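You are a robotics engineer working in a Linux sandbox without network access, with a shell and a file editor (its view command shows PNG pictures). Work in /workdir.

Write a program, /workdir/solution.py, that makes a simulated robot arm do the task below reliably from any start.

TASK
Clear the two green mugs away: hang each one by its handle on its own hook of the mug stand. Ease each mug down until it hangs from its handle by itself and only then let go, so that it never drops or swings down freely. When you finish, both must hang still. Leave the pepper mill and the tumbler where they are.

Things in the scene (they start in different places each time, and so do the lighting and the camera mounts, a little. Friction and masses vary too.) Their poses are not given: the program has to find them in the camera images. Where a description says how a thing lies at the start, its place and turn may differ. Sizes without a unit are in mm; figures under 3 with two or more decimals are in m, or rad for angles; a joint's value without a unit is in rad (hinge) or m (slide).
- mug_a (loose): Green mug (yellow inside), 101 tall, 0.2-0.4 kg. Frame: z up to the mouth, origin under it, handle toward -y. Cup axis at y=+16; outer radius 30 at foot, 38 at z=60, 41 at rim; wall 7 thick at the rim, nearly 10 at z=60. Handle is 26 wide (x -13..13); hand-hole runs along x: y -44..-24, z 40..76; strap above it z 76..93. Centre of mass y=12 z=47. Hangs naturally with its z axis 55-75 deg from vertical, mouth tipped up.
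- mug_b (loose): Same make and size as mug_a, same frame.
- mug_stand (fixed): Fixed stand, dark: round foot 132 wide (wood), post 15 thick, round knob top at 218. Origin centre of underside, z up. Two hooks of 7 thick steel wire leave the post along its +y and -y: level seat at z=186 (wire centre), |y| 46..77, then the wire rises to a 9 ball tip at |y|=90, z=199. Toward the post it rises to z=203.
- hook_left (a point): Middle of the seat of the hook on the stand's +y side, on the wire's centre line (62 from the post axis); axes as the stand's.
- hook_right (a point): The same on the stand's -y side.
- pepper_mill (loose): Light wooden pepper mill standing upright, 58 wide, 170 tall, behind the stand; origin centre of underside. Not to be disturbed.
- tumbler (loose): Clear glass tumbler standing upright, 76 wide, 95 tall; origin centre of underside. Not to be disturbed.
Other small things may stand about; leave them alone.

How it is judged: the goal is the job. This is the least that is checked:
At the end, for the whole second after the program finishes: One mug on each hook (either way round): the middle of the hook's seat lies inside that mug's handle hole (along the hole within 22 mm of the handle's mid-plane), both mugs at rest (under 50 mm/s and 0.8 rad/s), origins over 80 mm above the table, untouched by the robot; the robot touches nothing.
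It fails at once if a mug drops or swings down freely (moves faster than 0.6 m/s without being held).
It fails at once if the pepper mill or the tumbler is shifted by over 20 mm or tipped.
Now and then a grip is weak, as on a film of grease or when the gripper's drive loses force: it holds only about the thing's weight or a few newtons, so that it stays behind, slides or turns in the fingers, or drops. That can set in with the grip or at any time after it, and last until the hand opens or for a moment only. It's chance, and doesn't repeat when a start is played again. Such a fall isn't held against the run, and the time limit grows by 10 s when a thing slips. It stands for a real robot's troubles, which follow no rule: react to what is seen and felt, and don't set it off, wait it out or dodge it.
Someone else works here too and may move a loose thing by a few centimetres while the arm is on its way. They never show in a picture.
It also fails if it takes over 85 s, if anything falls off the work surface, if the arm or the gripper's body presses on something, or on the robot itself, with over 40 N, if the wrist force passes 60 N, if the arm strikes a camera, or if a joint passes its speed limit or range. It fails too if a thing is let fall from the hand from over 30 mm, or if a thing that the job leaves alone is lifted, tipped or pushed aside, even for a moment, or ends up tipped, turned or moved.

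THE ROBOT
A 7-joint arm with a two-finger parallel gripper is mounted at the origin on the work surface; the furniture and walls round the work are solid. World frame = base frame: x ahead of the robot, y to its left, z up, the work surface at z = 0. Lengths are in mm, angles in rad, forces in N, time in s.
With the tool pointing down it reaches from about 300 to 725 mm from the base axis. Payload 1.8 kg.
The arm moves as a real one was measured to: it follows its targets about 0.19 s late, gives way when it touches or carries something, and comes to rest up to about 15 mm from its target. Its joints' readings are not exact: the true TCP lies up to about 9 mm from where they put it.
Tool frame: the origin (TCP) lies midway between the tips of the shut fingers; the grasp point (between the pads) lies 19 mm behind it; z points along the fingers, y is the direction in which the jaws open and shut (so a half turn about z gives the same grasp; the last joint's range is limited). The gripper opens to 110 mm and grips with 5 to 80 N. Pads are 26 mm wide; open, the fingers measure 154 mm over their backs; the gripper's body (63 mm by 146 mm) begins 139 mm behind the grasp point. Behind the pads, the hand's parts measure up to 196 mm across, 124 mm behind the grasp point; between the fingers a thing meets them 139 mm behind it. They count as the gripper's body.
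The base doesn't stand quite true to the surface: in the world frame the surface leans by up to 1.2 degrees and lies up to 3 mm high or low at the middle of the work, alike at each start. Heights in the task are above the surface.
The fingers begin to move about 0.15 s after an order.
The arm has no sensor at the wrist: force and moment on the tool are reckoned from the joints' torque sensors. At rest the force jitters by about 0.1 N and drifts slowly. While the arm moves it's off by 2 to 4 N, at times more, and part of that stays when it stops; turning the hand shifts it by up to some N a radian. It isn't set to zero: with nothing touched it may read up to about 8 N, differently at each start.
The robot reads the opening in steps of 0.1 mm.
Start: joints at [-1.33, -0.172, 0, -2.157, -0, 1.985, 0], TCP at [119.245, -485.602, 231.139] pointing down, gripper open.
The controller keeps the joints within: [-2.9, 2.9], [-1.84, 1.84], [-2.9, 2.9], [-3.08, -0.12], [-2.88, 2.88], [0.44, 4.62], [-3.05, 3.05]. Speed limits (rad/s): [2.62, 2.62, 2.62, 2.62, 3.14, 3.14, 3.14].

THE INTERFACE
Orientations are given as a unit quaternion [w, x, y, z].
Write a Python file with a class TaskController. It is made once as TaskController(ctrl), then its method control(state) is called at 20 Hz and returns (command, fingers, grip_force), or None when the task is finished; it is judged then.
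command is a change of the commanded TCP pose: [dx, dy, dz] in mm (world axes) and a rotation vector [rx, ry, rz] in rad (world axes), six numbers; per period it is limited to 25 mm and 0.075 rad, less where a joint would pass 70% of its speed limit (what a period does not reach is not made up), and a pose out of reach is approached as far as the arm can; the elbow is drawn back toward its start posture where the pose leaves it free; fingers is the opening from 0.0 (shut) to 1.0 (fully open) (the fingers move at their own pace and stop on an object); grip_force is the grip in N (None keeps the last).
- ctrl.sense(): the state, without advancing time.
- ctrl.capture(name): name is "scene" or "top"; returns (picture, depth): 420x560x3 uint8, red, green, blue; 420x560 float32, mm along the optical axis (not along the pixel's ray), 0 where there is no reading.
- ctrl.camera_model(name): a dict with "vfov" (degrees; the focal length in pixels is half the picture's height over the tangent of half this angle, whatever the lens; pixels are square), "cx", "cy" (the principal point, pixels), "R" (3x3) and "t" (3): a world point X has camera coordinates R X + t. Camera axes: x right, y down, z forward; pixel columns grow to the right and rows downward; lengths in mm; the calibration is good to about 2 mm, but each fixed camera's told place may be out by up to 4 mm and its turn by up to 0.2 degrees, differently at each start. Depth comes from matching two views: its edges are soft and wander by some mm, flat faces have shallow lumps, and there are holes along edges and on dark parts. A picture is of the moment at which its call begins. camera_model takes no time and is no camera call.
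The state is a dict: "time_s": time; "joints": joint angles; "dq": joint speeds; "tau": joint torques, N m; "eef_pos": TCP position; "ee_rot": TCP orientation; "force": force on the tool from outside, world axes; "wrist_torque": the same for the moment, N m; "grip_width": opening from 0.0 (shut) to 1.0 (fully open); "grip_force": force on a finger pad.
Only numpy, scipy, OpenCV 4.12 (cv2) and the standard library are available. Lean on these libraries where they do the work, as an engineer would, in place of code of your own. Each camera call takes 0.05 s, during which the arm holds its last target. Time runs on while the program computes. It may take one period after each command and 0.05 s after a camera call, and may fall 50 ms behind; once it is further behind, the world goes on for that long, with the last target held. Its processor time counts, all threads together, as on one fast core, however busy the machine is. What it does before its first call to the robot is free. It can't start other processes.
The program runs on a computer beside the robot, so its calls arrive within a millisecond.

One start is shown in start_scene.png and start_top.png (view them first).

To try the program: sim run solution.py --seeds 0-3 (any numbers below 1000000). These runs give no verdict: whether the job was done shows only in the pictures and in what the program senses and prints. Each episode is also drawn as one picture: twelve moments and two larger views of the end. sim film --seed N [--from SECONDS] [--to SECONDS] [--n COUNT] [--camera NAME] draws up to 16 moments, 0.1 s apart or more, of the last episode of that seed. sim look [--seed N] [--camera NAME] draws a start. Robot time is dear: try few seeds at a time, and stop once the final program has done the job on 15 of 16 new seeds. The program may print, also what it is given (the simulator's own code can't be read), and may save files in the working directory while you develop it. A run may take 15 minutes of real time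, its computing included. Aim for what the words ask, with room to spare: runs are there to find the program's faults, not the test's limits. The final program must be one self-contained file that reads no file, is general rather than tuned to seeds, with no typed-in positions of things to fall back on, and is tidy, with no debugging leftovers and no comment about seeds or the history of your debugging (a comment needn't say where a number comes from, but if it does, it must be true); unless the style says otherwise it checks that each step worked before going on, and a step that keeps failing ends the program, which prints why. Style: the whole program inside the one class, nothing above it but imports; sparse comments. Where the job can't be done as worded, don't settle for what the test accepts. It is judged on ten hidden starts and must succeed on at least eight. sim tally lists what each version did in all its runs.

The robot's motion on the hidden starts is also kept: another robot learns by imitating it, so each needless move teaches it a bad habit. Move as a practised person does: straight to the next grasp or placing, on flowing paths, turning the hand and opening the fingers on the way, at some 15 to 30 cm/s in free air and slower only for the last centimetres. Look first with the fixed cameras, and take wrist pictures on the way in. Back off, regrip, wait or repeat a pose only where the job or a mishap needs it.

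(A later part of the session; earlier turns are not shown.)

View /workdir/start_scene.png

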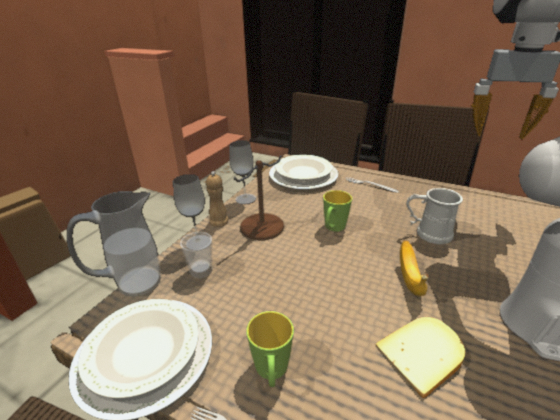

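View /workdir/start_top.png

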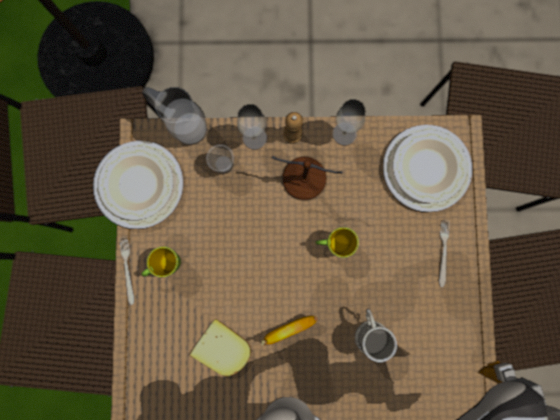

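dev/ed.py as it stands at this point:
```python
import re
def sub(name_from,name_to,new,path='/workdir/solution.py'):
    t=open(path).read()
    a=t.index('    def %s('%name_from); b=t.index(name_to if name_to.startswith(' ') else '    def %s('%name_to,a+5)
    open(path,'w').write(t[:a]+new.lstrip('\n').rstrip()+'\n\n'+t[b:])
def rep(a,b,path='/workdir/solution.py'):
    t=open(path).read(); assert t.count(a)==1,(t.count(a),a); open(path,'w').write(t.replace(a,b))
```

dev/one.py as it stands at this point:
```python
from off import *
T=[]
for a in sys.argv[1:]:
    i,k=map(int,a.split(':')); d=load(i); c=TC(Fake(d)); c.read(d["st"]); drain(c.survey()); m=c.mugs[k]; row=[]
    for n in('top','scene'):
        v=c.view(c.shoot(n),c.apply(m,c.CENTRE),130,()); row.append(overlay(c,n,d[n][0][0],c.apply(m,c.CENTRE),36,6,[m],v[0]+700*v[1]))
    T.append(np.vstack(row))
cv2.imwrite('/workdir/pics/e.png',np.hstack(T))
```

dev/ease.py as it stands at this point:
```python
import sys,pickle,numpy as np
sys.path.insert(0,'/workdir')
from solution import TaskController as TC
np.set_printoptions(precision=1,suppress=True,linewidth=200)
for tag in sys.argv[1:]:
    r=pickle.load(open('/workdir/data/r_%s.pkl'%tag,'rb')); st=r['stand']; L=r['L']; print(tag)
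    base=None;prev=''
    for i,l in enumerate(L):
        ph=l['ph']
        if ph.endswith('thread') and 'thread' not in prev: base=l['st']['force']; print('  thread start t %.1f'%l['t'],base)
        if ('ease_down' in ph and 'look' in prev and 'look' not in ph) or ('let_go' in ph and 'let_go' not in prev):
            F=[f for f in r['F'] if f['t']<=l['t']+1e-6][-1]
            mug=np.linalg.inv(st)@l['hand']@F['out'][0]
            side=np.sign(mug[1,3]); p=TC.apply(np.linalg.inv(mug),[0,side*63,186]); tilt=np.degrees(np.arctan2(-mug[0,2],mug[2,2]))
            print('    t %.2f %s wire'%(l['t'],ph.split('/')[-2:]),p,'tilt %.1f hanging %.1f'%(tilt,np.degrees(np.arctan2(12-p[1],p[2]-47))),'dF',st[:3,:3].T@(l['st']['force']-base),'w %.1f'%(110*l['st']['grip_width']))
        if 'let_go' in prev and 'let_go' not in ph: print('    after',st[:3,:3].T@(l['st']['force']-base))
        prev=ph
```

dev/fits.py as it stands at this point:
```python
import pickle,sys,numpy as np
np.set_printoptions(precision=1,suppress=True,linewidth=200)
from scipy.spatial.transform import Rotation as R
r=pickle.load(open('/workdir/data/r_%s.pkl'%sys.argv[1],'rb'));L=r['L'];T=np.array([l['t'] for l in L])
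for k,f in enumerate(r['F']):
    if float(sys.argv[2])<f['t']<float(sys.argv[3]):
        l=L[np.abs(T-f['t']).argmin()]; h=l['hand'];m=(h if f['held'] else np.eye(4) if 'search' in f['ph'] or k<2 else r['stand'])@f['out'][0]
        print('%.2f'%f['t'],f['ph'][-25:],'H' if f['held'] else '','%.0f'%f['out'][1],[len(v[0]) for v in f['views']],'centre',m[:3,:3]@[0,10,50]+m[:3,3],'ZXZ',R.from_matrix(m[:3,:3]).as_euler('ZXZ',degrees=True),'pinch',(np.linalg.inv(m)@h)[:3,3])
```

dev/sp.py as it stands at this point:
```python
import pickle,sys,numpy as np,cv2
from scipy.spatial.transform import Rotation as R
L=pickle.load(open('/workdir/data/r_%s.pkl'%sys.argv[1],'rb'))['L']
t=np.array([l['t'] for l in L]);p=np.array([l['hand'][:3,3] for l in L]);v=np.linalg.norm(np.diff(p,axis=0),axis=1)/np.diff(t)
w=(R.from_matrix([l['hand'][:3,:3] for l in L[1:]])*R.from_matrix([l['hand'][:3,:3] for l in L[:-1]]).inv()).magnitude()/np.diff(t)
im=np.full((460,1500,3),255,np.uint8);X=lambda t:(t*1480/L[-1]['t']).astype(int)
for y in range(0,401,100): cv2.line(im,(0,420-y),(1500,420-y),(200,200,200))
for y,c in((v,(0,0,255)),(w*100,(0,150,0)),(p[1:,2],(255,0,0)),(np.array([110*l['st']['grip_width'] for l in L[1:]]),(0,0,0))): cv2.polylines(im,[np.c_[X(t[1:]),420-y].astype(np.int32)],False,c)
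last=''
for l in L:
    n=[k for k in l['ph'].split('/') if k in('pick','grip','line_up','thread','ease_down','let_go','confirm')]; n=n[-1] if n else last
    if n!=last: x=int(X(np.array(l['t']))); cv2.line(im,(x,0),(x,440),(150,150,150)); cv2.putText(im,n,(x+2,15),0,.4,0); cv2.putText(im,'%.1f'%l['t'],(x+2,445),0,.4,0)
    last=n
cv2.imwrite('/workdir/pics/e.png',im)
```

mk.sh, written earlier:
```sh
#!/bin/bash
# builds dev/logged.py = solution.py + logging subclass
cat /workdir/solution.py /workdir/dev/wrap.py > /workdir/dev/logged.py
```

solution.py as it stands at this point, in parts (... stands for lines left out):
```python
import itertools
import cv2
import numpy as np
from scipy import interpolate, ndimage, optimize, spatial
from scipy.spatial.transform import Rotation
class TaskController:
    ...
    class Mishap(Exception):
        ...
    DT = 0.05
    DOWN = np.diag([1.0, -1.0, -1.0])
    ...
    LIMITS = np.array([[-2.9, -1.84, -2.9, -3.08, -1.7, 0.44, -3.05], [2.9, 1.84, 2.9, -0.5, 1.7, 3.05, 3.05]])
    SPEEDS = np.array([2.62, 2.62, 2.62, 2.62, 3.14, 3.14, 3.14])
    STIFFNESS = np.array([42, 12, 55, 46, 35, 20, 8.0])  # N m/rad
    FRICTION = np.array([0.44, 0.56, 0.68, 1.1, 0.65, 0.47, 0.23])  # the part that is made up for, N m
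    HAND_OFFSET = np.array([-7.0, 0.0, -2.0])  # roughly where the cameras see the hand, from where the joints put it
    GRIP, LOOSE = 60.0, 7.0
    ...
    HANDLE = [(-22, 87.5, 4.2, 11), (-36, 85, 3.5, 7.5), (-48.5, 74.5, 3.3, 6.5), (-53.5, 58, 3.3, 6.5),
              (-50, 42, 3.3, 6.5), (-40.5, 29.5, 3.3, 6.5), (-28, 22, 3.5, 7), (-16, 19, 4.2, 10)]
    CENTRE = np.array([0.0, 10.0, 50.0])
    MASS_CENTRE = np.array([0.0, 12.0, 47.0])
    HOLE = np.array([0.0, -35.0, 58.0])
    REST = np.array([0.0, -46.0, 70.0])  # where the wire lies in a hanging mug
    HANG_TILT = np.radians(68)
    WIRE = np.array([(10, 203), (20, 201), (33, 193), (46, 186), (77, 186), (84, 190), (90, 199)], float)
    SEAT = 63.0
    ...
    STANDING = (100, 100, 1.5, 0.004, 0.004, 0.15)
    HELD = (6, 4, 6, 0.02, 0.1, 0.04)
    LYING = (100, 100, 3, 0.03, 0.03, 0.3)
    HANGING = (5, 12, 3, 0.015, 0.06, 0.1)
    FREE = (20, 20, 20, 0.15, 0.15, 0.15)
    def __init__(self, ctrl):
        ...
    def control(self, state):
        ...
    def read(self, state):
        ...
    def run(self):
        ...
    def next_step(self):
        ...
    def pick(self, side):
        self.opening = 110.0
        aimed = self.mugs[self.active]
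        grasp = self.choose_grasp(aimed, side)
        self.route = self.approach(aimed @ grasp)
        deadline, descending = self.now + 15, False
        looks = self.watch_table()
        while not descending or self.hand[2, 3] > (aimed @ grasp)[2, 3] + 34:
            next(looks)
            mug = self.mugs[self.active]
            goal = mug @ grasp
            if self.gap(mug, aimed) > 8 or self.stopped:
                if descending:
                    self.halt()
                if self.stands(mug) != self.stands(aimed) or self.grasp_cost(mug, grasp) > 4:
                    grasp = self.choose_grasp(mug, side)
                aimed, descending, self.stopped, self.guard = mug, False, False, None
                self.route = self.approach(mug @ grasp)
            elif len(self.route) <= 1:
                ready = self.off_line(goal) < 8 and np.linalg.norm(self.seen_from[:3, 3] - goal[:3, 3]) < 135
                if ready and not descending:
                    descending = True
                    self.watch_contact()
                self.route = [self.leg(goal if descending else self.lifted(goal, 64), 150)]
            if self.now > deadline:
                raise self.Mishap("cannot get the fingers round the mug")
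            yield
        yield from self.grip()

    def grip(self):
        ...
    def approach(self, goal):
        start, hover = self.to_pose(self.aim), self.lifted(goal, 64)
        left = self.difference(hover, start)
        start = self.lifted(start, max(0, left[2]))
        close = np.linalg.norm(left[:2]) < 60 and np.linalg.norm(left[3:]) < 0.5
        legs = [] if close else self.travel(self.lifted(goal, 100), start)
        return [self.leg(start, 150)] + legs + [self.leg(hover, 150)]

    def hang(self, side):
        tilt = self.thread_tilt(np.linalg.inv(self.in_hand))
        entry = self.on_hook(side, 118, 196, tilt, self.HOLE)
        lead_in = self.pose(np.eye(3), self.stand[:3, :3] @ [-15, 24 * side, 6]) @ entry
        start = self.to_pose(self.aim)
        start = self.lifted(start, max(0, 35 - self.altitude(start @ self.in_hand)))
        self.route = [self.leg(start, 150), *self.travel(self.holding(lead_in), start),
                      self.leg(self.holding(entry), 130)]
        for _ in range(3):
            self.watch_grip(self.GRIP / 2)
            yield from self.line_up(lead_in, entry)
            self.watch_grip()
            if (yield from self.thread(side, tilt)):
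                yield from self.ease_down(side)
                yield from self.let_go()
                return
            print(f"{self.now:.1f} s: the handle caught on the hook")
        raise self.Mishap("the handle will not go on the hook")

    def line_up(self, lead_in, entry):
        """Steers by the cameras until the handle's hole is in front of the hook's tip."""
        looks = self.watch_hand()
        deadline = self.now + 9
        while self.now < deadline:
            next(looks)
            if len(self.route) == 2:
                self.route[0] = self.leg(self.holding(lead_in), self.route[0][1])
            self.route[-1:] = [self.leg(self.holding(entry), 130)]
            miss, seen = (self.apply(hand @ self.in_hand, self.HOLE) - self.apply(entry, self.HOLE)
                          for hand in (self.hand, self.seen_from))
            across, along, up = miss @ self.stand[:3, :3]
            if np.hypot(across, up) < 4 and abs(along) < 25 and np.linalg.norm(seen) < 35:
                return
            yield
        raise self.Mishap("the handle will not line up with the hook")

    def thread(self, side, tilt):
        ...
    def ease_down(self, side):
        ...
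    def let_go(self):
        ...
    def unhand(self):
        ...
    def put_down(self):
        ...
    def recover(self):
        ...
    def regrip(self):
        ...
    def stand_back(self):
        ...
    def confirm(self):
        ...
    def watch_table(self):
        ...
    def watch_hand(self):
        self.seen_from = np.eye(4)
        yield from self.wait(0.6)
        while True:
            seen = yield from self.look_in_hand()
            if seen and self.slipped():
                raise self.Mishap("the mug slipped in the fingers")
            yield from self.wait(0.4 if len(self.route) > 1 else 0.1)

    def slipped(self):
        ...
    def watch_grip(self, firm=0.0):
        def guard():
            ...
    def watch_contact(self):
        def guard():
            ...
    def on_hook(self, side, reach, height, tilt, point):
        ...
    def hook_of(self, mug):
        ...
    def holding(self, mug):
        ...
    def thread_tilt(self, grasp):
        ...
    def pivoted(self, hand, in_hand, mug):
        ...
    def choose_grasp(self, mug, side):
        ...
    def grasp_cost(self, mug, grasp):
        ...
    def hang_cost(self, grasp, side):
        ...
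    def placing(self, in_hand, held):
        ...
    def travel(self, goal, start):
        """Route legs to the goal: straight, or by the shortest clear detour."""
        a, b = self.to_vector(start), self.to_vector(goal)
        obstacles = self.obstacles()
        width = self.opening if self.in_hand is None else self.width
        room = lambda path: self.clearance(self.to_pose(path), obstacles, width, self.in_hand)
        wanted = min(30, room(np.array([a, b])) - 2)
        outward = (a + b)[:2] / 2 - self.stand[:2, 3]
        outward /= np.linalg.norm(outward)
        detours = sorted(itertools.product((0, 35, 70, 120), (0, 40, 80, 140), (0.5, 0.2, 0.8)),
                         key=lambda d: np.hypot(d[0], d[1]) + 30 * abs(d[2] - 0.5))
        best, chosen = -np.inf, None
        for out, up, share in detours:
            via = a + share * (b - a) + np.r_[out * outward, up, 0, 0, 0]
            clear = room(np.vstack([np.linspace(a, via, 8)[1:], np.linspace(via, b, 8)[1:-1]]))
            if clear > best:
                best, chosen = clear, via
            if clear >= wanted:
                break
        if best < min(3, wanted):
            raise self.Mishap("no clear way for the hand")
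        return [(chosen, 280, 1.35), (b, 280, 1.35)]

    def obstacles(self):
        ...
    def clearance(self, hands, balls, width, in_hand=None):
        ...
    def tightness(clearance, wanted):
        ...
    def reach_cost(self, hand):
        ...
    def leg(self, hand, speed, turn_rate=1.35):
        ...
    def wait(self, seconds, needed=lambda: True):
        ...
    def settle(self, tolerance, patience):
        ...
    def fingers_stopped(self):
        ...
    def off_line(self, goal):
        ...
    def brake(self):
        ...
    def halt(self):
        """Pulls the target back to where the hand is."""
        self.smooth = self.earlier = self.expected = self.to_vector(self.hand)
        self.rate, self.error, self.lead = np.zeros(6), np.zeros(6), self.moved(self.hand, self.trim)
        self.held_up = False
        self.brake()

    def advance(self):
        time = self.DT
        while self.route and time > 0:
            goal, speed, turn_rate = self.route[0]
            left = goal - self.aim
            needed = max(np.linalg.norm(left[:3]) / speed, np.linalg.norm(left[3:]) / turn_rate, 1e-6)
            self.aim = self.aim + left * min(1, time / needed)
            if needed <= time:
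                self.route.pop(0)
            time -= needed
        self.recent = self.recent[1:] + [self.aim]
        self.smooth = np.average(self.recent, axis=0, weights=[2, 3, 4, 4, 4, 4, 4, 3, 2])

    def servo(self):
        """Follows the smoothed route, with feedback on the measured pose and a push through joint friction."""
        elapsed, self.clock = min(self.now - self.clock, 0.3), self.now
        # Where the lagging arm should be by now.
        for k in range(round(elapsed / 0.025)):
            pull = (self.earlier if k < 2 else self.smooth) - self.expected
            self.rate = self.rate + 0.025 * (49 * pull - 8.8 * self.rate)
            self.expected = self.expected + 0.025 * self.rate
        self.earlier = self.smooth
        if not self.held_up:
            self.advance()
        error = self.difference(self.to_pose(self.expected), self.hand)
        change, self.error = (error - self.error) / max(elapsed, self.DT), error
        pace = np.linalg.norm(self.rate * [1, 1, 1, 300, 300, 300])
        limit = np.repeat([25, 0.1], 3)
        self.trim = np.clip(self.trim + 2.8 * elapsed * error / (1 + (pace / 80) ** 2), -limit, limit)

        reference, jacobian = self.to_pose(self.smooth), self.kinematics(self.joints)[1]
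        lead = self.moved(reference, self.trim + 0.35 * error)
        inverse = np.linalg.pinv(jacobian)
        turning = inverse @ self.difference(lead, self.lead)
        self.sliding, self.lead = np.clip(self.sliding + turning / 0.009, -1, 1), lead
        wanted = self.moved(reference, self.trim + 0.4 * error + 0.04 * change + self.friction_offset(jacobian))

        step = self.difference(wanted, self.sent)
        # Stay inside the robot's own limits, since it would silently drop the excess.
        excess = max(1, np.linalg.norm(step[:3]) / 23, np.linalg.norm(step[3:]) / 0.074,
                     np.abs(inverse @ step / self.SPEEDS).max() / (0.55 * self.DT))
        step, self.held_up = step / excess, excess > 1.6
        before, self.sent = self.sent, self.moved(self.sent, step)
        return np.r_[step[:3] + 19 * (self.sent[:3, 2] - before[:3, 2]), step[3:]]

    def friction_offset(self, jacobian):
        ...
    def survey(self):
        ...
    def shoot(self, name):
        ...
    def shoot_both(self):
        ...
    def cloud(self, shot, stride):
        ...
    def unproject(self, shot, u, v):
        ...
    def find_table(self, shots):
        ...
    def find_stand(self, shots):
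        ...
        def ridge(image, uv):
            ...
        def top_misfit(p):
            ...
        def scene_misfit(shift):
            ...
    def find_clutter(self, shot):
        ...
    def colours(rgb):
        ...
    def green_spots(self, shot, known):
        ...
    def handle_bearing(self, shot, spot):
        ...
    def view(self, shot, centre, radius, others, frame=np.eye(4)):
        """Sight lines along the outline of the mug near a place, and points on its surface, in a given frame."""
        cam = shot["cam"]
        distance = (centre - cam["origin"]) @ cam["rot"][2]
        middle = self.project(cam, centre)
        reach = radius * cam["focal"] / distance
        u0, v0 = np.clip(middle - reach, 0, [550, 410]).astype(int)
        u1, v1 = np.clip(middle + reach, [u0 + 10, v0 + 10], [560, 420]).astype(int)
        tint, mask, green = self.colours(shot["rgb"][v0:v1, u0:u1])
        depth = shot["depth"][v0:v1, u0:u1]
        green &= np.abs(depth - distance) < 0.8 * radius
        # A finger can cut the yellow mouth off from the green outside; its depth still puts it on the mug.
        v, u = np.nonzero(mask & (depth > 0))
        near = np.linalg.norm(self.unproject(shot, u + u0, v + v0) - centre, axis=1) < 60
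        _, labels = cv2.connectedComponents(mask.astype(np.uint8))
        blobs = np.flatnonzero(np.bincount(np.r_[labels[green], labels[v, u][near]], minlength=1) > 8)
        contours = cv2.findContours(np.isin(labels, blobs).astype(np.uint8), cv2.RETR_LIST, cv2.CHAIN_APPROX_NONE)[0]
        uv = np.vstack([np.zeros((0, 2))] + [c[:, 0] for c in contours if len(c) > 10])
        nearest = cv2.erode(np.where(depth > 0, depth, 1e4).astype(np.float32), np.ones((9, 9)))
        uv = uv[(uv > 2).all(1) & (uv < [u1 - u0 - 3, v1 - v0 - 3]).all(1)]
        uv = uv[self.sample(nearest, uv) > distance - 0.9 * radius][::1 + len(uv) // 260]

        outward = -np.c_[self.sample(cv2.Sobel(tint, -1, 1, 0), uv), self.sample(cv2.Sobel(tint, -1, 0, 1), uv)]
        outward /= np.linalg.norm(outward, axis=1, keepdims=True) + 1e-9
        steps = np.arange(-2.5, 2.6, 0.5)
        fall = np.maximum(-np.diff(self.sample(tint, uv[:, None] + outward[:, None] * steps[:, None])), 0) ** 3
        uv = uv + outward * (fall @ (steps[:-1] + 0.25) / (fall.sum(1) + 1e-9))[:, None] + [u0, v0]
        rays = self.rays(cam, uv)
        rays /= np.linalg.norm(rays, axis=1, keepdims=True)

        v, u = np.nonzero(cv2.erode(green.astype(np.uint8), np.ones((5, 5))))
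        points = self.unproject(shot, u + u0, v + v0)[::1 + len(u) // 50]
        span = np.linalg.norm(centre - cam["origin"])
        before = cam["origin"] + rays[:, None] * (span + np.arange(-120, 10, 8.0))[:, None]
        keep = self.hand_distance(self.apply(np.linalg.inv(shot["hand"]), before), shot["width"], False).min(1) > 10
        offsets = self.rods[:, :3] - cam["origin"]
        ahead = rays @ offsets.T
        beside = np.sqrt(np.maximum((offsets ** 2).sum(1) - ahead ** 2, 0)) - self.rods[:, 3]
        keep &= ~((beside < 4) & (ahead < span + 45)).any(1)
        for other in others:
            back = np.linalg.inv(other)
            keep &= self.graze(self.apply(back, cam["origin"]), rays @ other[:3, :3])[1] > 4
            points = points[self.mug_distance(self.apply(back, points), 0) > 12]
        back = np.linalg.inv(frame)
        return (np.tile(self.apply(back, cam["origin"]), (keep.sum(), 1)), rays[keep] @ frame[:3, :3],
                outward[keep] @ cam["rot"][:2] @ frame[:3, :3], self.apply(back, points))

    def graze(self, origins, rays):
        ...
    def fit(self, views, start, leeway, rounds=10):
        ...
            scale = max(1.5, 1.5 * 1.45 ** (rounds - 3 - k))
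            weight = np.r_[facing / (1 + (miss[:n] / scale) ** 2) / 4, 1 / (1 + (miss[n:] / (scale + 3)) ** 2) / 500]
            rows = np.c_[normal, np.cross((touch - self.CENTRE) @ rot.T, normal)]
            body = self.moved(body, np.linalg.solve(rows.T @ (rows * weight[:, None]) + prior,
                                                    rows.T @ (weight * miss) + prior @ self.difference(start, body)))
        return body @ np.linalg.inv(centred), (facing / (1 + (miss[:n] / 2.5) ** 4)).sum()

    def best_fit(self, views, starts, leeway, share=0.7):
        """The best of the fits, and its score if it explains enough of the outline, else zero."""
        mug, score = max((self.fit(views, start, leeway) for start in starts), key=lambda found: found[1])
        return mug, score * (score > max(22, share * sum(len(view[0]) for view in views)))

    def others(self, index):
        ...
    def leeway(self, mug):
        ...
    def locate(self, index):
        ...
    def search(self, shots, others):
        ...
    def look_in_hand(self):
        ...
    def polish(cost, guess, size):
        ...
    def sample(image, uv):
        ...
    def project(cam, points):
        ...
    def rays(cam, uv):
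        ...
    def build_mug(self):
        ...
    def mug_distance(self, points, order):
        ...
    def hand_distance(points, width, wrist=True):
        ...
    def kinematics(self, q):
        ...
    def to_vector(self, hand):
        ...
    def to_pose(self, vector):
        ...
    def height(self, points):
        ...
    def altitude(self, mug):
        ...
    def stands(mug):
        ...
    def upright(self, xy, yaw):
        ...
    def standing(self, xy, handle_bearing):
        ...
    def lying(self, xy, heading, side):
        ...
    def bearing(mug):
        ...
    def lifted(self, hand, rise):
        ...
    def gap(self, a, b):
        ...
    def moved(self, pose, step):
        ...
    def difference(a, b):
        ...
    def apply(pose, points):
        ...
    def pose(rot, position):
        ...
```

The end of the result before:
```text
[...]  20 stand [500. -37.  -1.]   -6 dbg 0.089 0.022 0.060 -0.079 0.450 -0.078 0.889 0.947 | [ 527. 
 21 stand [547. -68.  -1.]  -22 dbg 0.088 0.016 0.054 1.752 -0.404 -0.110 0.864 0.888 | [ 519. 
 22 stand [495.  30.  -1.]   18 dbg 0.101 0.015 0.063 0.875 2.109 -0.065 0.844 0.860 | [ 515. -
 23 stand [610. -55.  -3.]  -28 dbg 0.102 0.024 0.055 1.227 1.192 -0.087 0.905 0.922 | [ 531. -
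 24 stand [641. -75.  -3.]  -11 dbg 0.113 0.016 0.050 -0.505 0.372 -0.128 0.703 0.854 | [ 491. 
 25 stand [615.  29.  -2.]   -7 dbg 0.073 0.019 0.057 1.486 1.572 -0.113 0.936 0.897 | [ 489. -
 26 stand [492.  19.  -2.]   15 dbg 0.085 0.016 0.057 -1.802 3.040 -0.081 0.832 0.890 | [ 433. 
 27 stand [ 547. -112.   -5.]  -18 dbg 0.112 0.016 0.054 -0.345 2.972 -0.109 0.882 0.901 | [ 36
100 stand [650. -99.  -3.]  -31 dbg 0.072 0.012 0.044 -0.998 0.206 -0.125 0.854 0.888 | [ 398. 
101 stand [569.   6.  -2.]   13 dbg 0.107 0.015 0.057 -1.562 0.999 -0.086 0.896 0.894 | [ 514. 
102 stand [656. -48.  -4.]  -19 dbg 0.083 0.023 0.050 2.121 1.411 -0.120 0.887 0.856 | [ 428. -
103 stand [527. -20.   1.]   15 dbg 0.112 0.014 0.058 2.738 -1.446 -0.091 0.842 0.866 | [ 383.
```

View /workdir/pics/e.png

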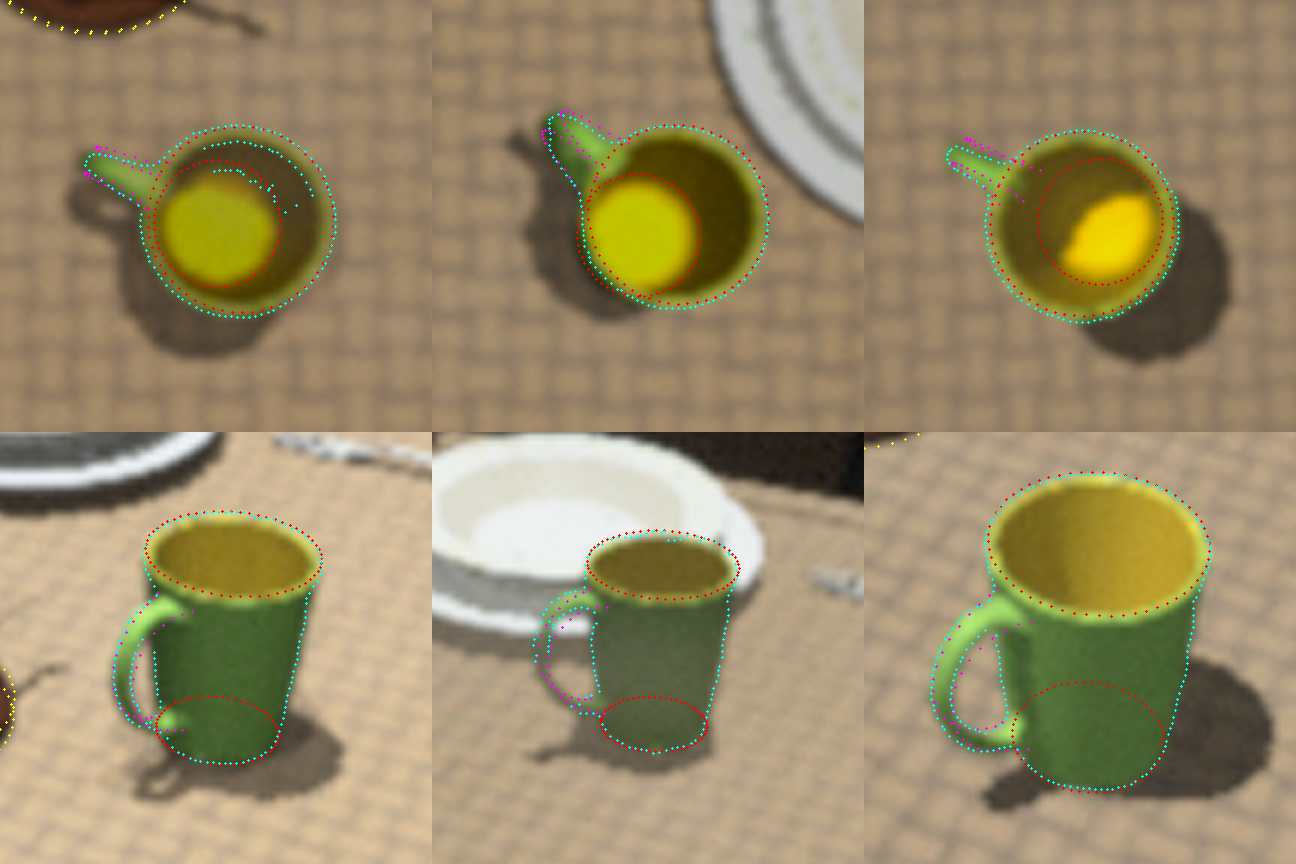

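```bash
cd /workdir/dev && cat > e18.py <<'E'
from ed import *
rep('''        green &= np.abs(depth - distance) < 0.8 * radius
''','''        by_green = cv2.dilate(green.astype(np.uint8), np.ones((5, 5)))
        green &= np.abs(depth - distance) < 0.8 * radius
''')
rep('''        uv = np.vstack([np.zeros((0, 2))] + [c[:, 0] for c in contours if len(c) > 10])
''','''        # Of the holes in the mask only the handle's is real, and that one is bordered by green.
        real = lambda c: len(c) > 10 and (cv2.contourArea(c, True) < 0 or self.sample(by_green, c).mean() > 0.7)
        uv = np.vstack([np.zeros((0, 2))] + [c[:, 0] for c in contours if real(c)])
''')
rep("share=0.7):","share=0.63):")
E
python3 e18.py; python3 off2.py | awk '{print}' | sed 's/.*dbg//' | awk '{printf "%s/%s ", $7,$8}'; python3 one.py 24:0 12:0 6:0; ./mk.sh; cd ..; sim run dev/logged.py --seeds 10,11,16,17
```

View /workdir/pics/e.png

```text
0.887/0.902 0.826/0.871 0.854/0.903 0.913/0.878 0.846/0.902 0.835/0.832 0.891/0.867 0.848/0.861 0.835/0.882 0.851/0.913 0.926/0.886 0.915/0.917 0.792/0.920 0.864/0.913 0.950/0.895 0.874/0.866 0.853/0.862 0.856/0.896 0.836/0.884 0.900/0.891 0.889/0.947 0.864/0.888 0.844/0.860 0.905/0.922 0.804/0.854 0.936/0.897 0.832/0.890 0.882/0.901 0.854/0.888 0.896/0.894 0.887/0.856 0.842/0.866 seed 10: ran (26.71 s, 0.26 s of it while the program computed)
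  peaks (forces smoothed over 0.04 s; joint_speed as a share of its limit): {'wrist_N': 4.77, 'joint_speed': 0.41}
  printed:
      8.9 thread: pinch [-5.4 13.6 74.7] w 76.8
      12.2 release [  1.5 -43.5  71. ] tilt 67.4
      19.7 thread: pinch [-1.6 12.2 77.1] w 76.9
      22.8 release [ -1.5 -43.8  72.3] tilt 66.6
    Both mugs hang.
    log 542_-105 t=25.3
      mug hook -1 tilt 64.3 seat in mug [  8.1 -44.3  69.2]
      mug hook 1 tilt 64.5 seat in mug [ -1.7 -44.8  70.7]
seed 11: ran (24.46 s, 0.16 s of it while the program computed)
  peaks (forces smoothed over 0.04 s; joint_speed as a share of its limit): {'wrist_N': 4.23, 'joint_speed': 0.4}
  printed:
      7.4 thread: pinch [-2.8 14.6 74.8] w 76.7
      10.3 release [  1.3 -44.8  71.5] tilt 66.3
      18.0 thread: pinch [ 2.8 16.  77.7] w 77.0
      21.1 release [ -3.1 -45.4  71.6] tilt 66.1
    Both mugs hang.
    log 473_95 t=23.2
      mug hook -1 tilt 66.0 seat in mug [  2.1 -45.4  70.4]
      mug hook 1 tilt 66.1 seat in mug [ -3.1 -45.4  71.6]
seed 16: ran (29.98 s, 0.28 s of it while the program computed)
  peaks (forces smoothed over 0.04 s; joint_speed as a share of its limit): {'wrist_N': 3.92, 'joint_speed': 0.47}; upsets: ['mug_a was moved 20 mm at 2.0 s']
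  printed:
      8.6 thread: pinch [-5.4 18.  74.9] w 76.7
      14.1 release [ -0.5 -42.3  71.3] tilt 65.8
      23.0 thread: pinch [-0.1 14.8 74.1] w 76.8
      26.1 release [ -2.  -43.   69.9] tilt 68.2
    Both mugs hang.
    log 623_-107 t=28.6
      mug hook -1 tilt 66.0 seat in mug [  0.7 -45.2  69.6]
      mug hook 1 tilt 64.4 seat in mug [ -1.3 -44.7  70.7]
seed 17: ran (26.75 s, 0.2 s of it while the program computed)
  peaks (forces smoothed over 0.04 s; joint_speed as a share of its limit): {'wrist_N': 4.2, 'joint_speed': 0.33}
  printed:
    6.8 s: the grip went weak
      6.8 recover/fingers_stopped
      8.6 thread: pinch [-8.8 14.6 78.5] w 74.9
      12.0 release [  2.7 -43.4  74.1] tilt 65.2
      19.6 thread: pinch [-1.6 15.  79.8] w 75.1
      22.9 release [  0.3 -44.3  71.8] tilt 67.2
    Both mugs hang.
    log 707_-56 t=25.4
      mug hook -1 tilt 63.8 seat in mug [  5.1 -44.1  72.7]
      mug hook 1 tilt 64.2 seat in mug [  1.  -45.1  71.6]
seed 10 drawn, picture: /workdir/pics/film_59_10.png
seed 11 drawn, picture: /workdir/pics/film_59_11.png
seed 16 drawn, picture: /workdir/pics/film_59_16.png
seed 17 drawn, picture: /workdir/pics/film_59_17.png
4 run
```

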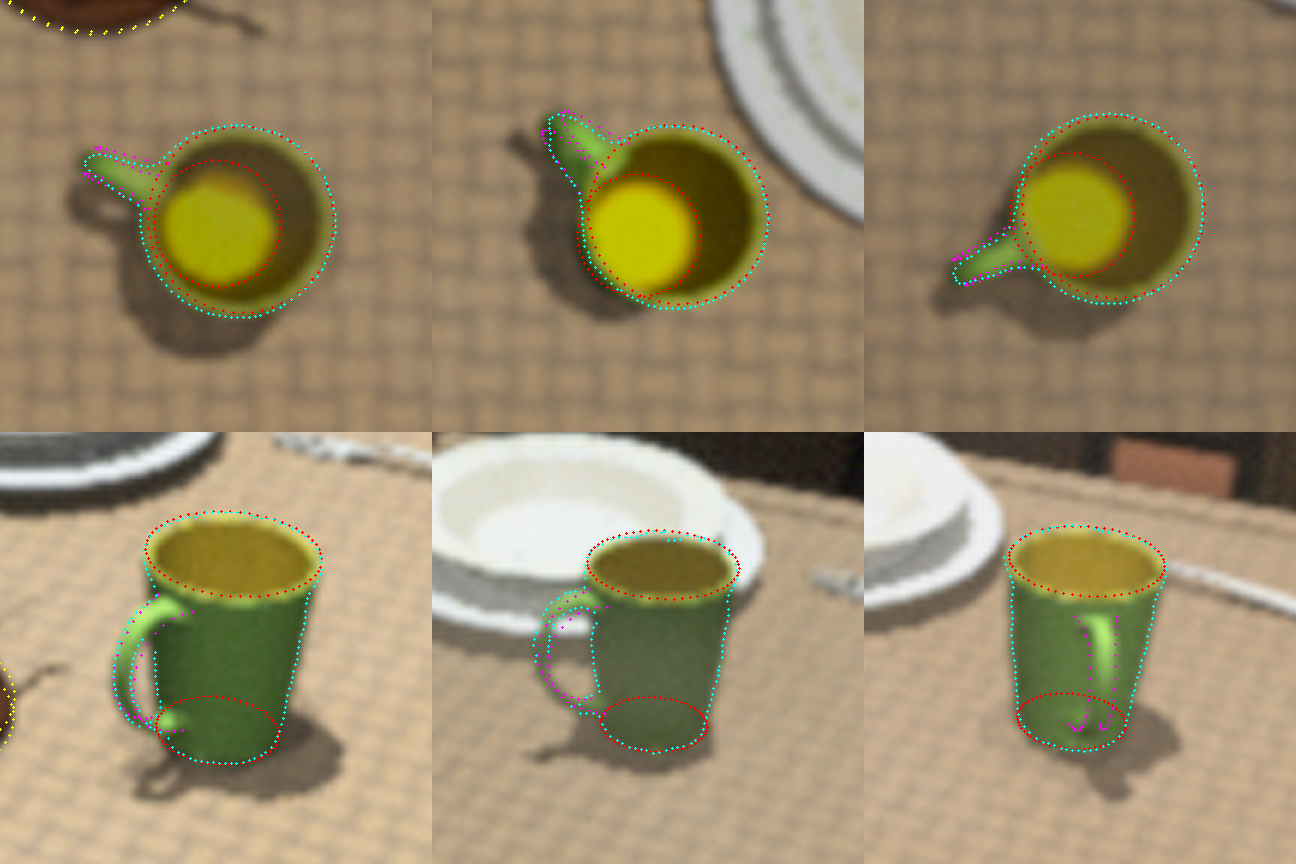

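```bash
cd /workdir/dev && python3 ease.py 623_-107 542_-105 707_-56; python3 fits.py 623_-107 8 17; python3 sp.py 623_-107; cp ../pics/e.png ../pics/f.png; python3 sp.py 542_-105; cp ../pics/e.png ../pics/h.png; python3 sp.py 707_-56; python3 -c "
import cv2,numpy as np
cv2.imwrite('/workdir/pics/e.png',np.vstack([cv2.imread('/workdir/pics/%s.png'%k) for k in 'fhe']))"
```

View /workdir/pics/e.png

```text
623_-107
  thread start t 8.6 [ 1.8  0.3 -1. ]
    t 10.28 ['ease_down', 'settle'] wire [  0.9 -45.   65.9] tilt 31.4 hanging 71.7 dF [1.8 0.1 0.5] w 76.7
    t 12.28 ['ease_down', 'settle'] wire [  7.  -42.2  72.9] tilt 70.5 hanging 64.5 dF [-3.2  1.7  3.1] w 78.5
    t 13.23 ['ease_down', 'settle'] wire [  0.1 -40.7  71.4] tilt 68.3 hanging 65.1 dF [2.2 0.5 1.5] w 78.5
    t 14.13 ['hang', 'let_go'] wire [ -1.5 -42.3  71.3] tilt 66.4 hanging 65.8 dF [4.9 0.5 3.8] w 78.5
    after [3.1 0.7 2.3]
  thread start t 23.0 [3.9 2.8 0.6]
    t 24.73 ['ease_down', 'settle'] wire [  1.6 -42.4  69. ] tilt 42.6 hanging 68.0 dF [-1.  -0.3  1.1] w 76.8
    t 26.08 ['hang', 'let_go'] wire [ -1.  -43.   69.9] tilt 68.9 hanging 67.4 dF [-1.  -0.8  1.9] w 78.5
    after [ 3.  -1.9  1.9]
542_-105
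  thread start t 8.9 [ 0.7  2.  -0.2]
    t 10.68 ['ease_down', 'settle'] wire [  1.9 -41.   67.1] tilt 42.7 hanging 69.2 dF [-1.3  0.6  0.7] w 76.8
    t 12.18 ['hang', 'let_go'] wire [  0.5 -43.5  71. ] tilt 68.4 hanging 66.6 dF [-2.7  1.6  2.6] w 78.5
    after [1.7 2.2 2.6]
  thread start t 19.7 [ 1.3  3.2 -0.6]
    t 21.48 ['ease_down', 'settle'] wire [  1.7 -42.9  69. ] tilt 42.5 hanging 68.2 dF [-0.  -0.4  1.1] w 76.9
    t 22.82 ['hang', 'let_go'] wire [ -0.5 -43.8  72.4] tilt 67.5 hanging 65.5 dF [-2.1 -0.2  2.6] w 78.7
    after [ 1.8 -0.   0.6]
707_-56
  thread start t 8.6 [ 1.3 -1.5 -4. ]
    t 10.30 ['ease_down', 'settle'] wire [ -0.8 -42.8  67.1] tilt 34.2 hanging 69.9 dF [ 0.6 -0.2  0.6] w 74.9
    t 12.00 ['hang', 'let_go'] wire [  1.7 -43.4  74.1] tilt 65.8 hanging 64.0 dF [ 0.5 -0.6  4.3] w 78.3
    after [ 2.7 -0.6  0.8]
  thread start t 19.6 [ 0.8 -1.4 -5.3]
    t 21.30 ['ease_down', 'settle'] wire [  0.1 -43.8  69. ] tilt 41.5 hanging 68.5 dF [ 2.7 -0.2  1.3] w 75.1
    t 22.85 ['hang', 'let_go'] wire [  1.3 -44.3  71.8] tilt 67.8 hanging 66.2 dF [-0.9  1.   5.2] w 78.5
    after [ 3.  -0.5  2.7]
8.13 hang/line_up H 118 [58, 74] centre [ 560.4 -215.5  160.7] ZXZ [-101.9   28.1 -178.2] pinch [-5.3 17.9 74.7]
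8.43 hang/line_up H 103 [56, 58] centre [ 563.5 -214.3  160.2] ZXZ [-101.7   28.4 -179.7] pinch [-5.4 18.  74.9]
10.28 k_in_hand/shoot_both/wait H 88 [29, 69] centre [ 574.3 -164.5  138.1] ZXZ [-100.9   30.7  179.4] pinch [-4.2 15.6 74.7]
12.28 k_in_hand/shoot_both/wait H 97 [61, 43] centre [ 614.2 -178.9  122.9] ZXZ [-107.1   69.8  179.6] pinch [ 1.7 25.2 79.8]
13.23 k_in_hand/shoot_both/wait H 101 [56, 52] centre [ 613.4 -171.2  124.8] ZXZ [-102.    67.6  179.3] pinch [ 0.9 24.2 79.5]
14.13 k_in_hand/shoot_both/wait H 95 [52, 47] centre [ 611.2 -169.   123.4] ZXZ [-99.2  65.8 179.2] pinch [ 0.4 24.8 78.4]
16.38 pick  143 [111, 44] centre [ 608.6 -169.3  121.4] ZXZ [-98.3  66.  178.7] pinch [105.5   7.9 168.6]
```

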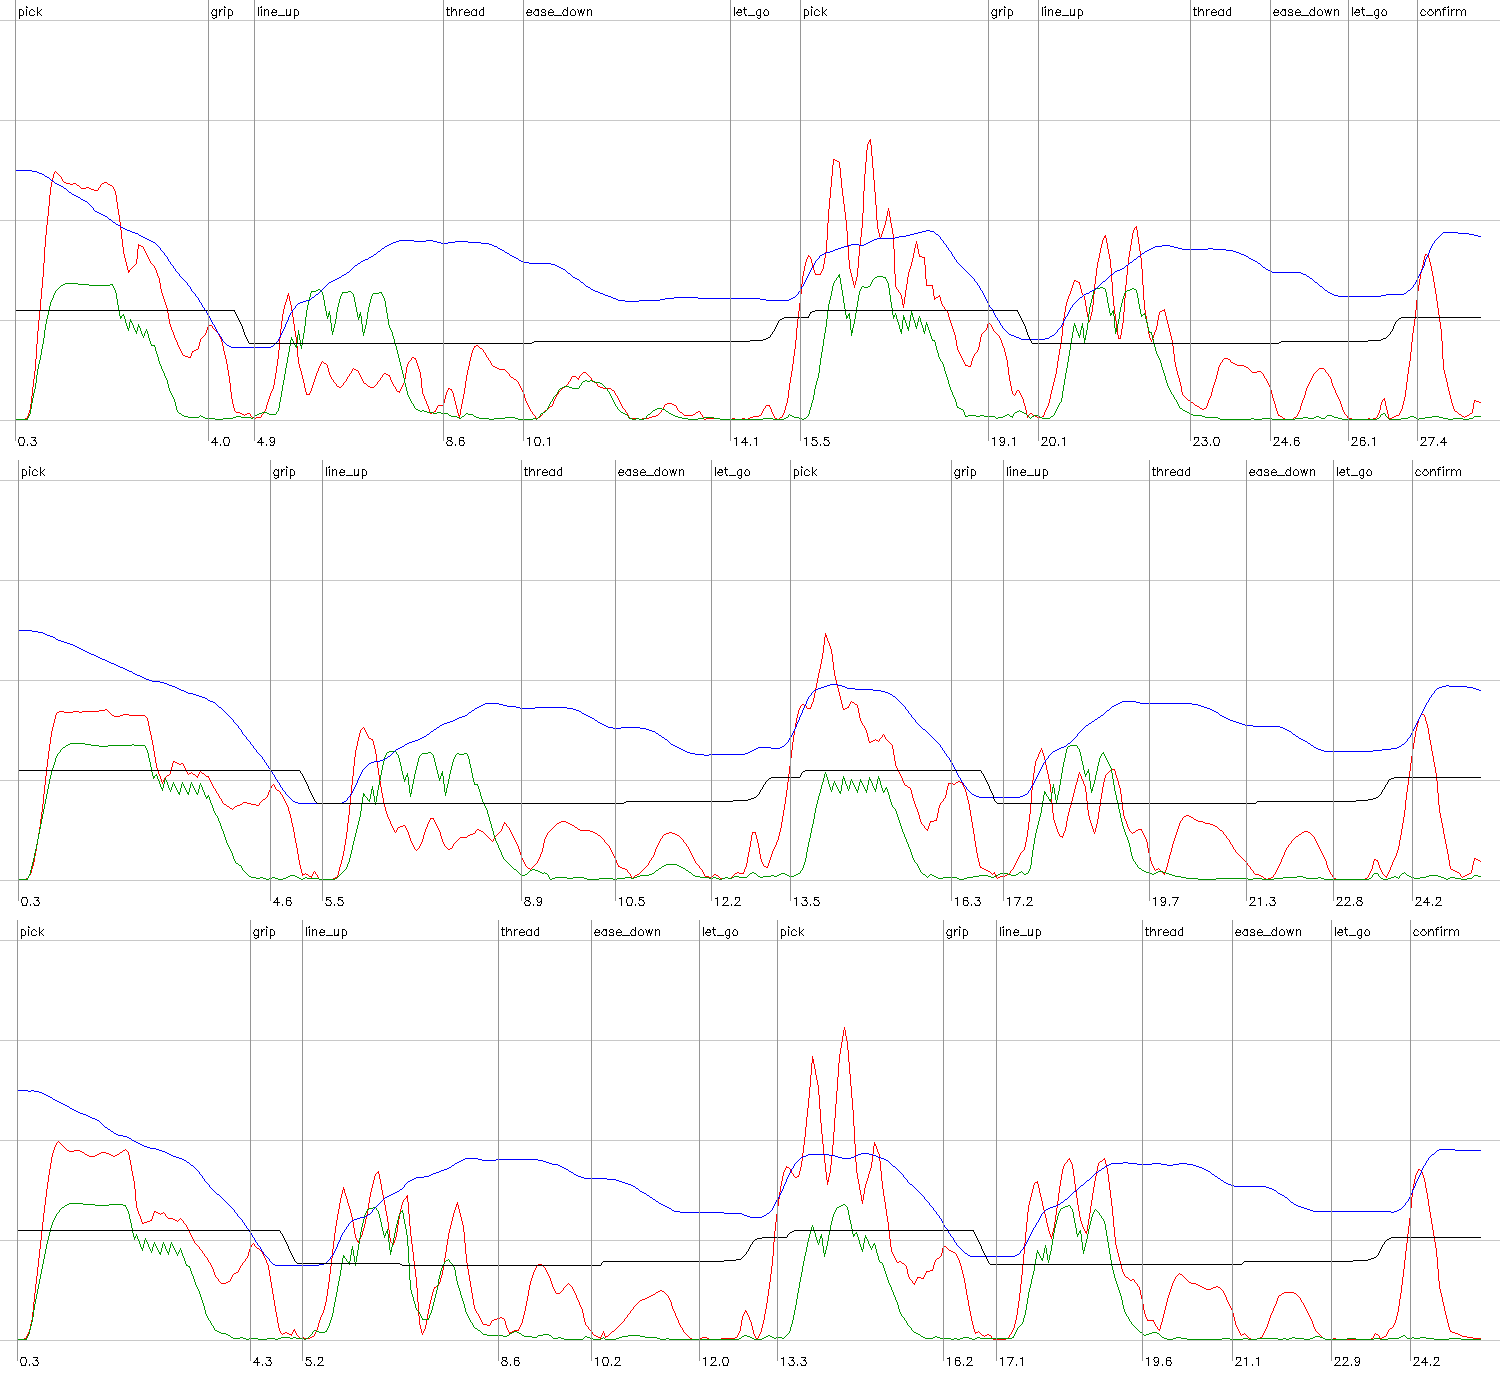

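```bash
cd /workdir/dev && cp ../solution.py v20.py && cat > e19.py <<'E'
from ed import *
rep('''        if not self.held_up:
            self.advance()
''','''        # A camera call takes a period, which is made up for here.
        for _ in range(0 if self.held_up else 2 if elapsed > 1.5 * self.DT else 1):
            self.advance()
''')
rep('''        yield from self.wait(0.6)
        while True:
            seen = yield from self.look_in_hand()
            if seen and self.slipped():
                raise self.Mishap("the mug slipped in the fingers")
            yield from self.wait(0.4 if len(self.route) > 1 else 0.1)
''','''        while self.route and self.duration(self.route[-1]) > 0.6:
            yield
        while True:
            seen = yield from self.look_in_hand()
            if seen and self.slipped():
                raise self.Mishap("the mug slipped in the fingers")
            yield from self.wait(0.1)
''')
rep('''    def advance(self):
        time = self.DT
        while self.route and time > 0:
            goal, speed, turn_rate = self.route[0]
            left = goal - self.aim
            needed = max(np.linalg.norm(left[:3]) / speed, np.linalg.norm(left[3:]) / turn_rate, 1e-6)
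            self.aim = self.aim + left * min(1, time / needed)
''','''    def duration(self, leg):
        goal, speed, turn_rate = leg
        left = goal - self.aim
        return max(np.linalg.norm(left[:3]) / speed, np.linalg.norm(left[3:]) / turn_rate, 1e-6)

    def advance(self):
        time = self.DT
        while self.route and time > 0:
            needed = self.duration(self.route[0])
            self.aim = self.aim + (self.route[0][0] - self.aim) * min(1, time / needed)
''')
rep("self.route = [self.leg(goal if descending else self.lifted(goal, 64), 150)]","self.route = [self.leg(goal if descending else self.lifted(goal, 64), 110)]")
rep("legs + [self.leg(hover, 150)]","legs + [self.leg(hover, 110)]")
rep("return [(chosen, 280, 1.35), (b, 280, 1.35)]","return [(chosen, 260, 1.35), (b, 220, 1.35)]")
t=open('/workdir/solution.py').read().replace("self.leg(self.holding(entry), 130)","self.leg(self.holding(entry), 100)"); open('/workdir/solution.py','w').write(t)
E
python3 e19.py; ./mk.sh; cd ..; sim run dev/logged.py --seeds 13,24; cd dev;  python3 sp.py $(ls -t ../data/r_* | head -1 | sed 's/.*r_//;s/.pkl//'); cp ../pics/e.png ../pics/f.png; python3 sp.py $(ls -t ../data/r_* | sed -n 2p | sed 's/.*r_//;s/.pkl//'); python3 -c "
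import cv2,numpy as np
cv2.imwrite('/workdir/pics/e.png',np.vstack([cv2.imread('/workdir/pics/%s.png'%k) for k in 'fe']))"
```

View /workdir/pics/e.png

```text
seed 13: ran (25.28 s, 0.18 s of it while the program computed)
  peaks (forces smoothed over 0.04 s; joint_speed as a share of its limit): {'wrist_N': 5.09, 'joint_speed': 0.39}; upsets: ['mug_a was moved 32 mm at 2.2 s']
  printed:
      6.8 thread: pinch [-0.2 14.3 76.8] w 77.0
      10.1 release [  4.7 -44.1  70.5] tilt 67.0
      18.2 thread: pinch [ 2.7 17.7 80.4] w 77.0
      21.4 release [ -2.9 -45.   72.1] tilt 65.2
    Both mugs hang.
    log 555_36 t=23.9
      mug hook -1 tilt 65.5 seat in mug [  9.7 -44.2  69.7]
      mug hook 1 tilt 64.9 seat in mug [ -3.8 -46.6  72.6]
seed 24: ran (27.58 s, 0.18 s of it while the program computed)
  peaks (forces smoothed over 0.04 s; joint_speed as a share of its limit): {'wrist_N': 4.49, 'joint_speed': 0.3}; upsets: ['mug_a was moved 35 mm at 2.0 s']
  printed:
      7.0 thread: pinch [-11.1   6.7  74.8] w 76.3
      11.5 release [  1.8 -42.   70.5] tilt 67.8
      19.6 thread: pinch [-6.5  9.9 75.3] w 76.8
      23.7 release [ -1.4 -44.   69.9] tilt 68.2
    Both mugs hang.
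    log 641_-75 t=26.2
      mug hook -1 tilt 64.9 seat in mug [  5.9 -43.9  69.3]
      mug hook 1 tilt 65.5 seat in mug [  0.4 -44.5  70.1]
seed 13 drawn, picture: /workdir/pics/film_61_13.png
seed 24 drawn, picture: /workdir/pics/film_61_24.png
2 run
```

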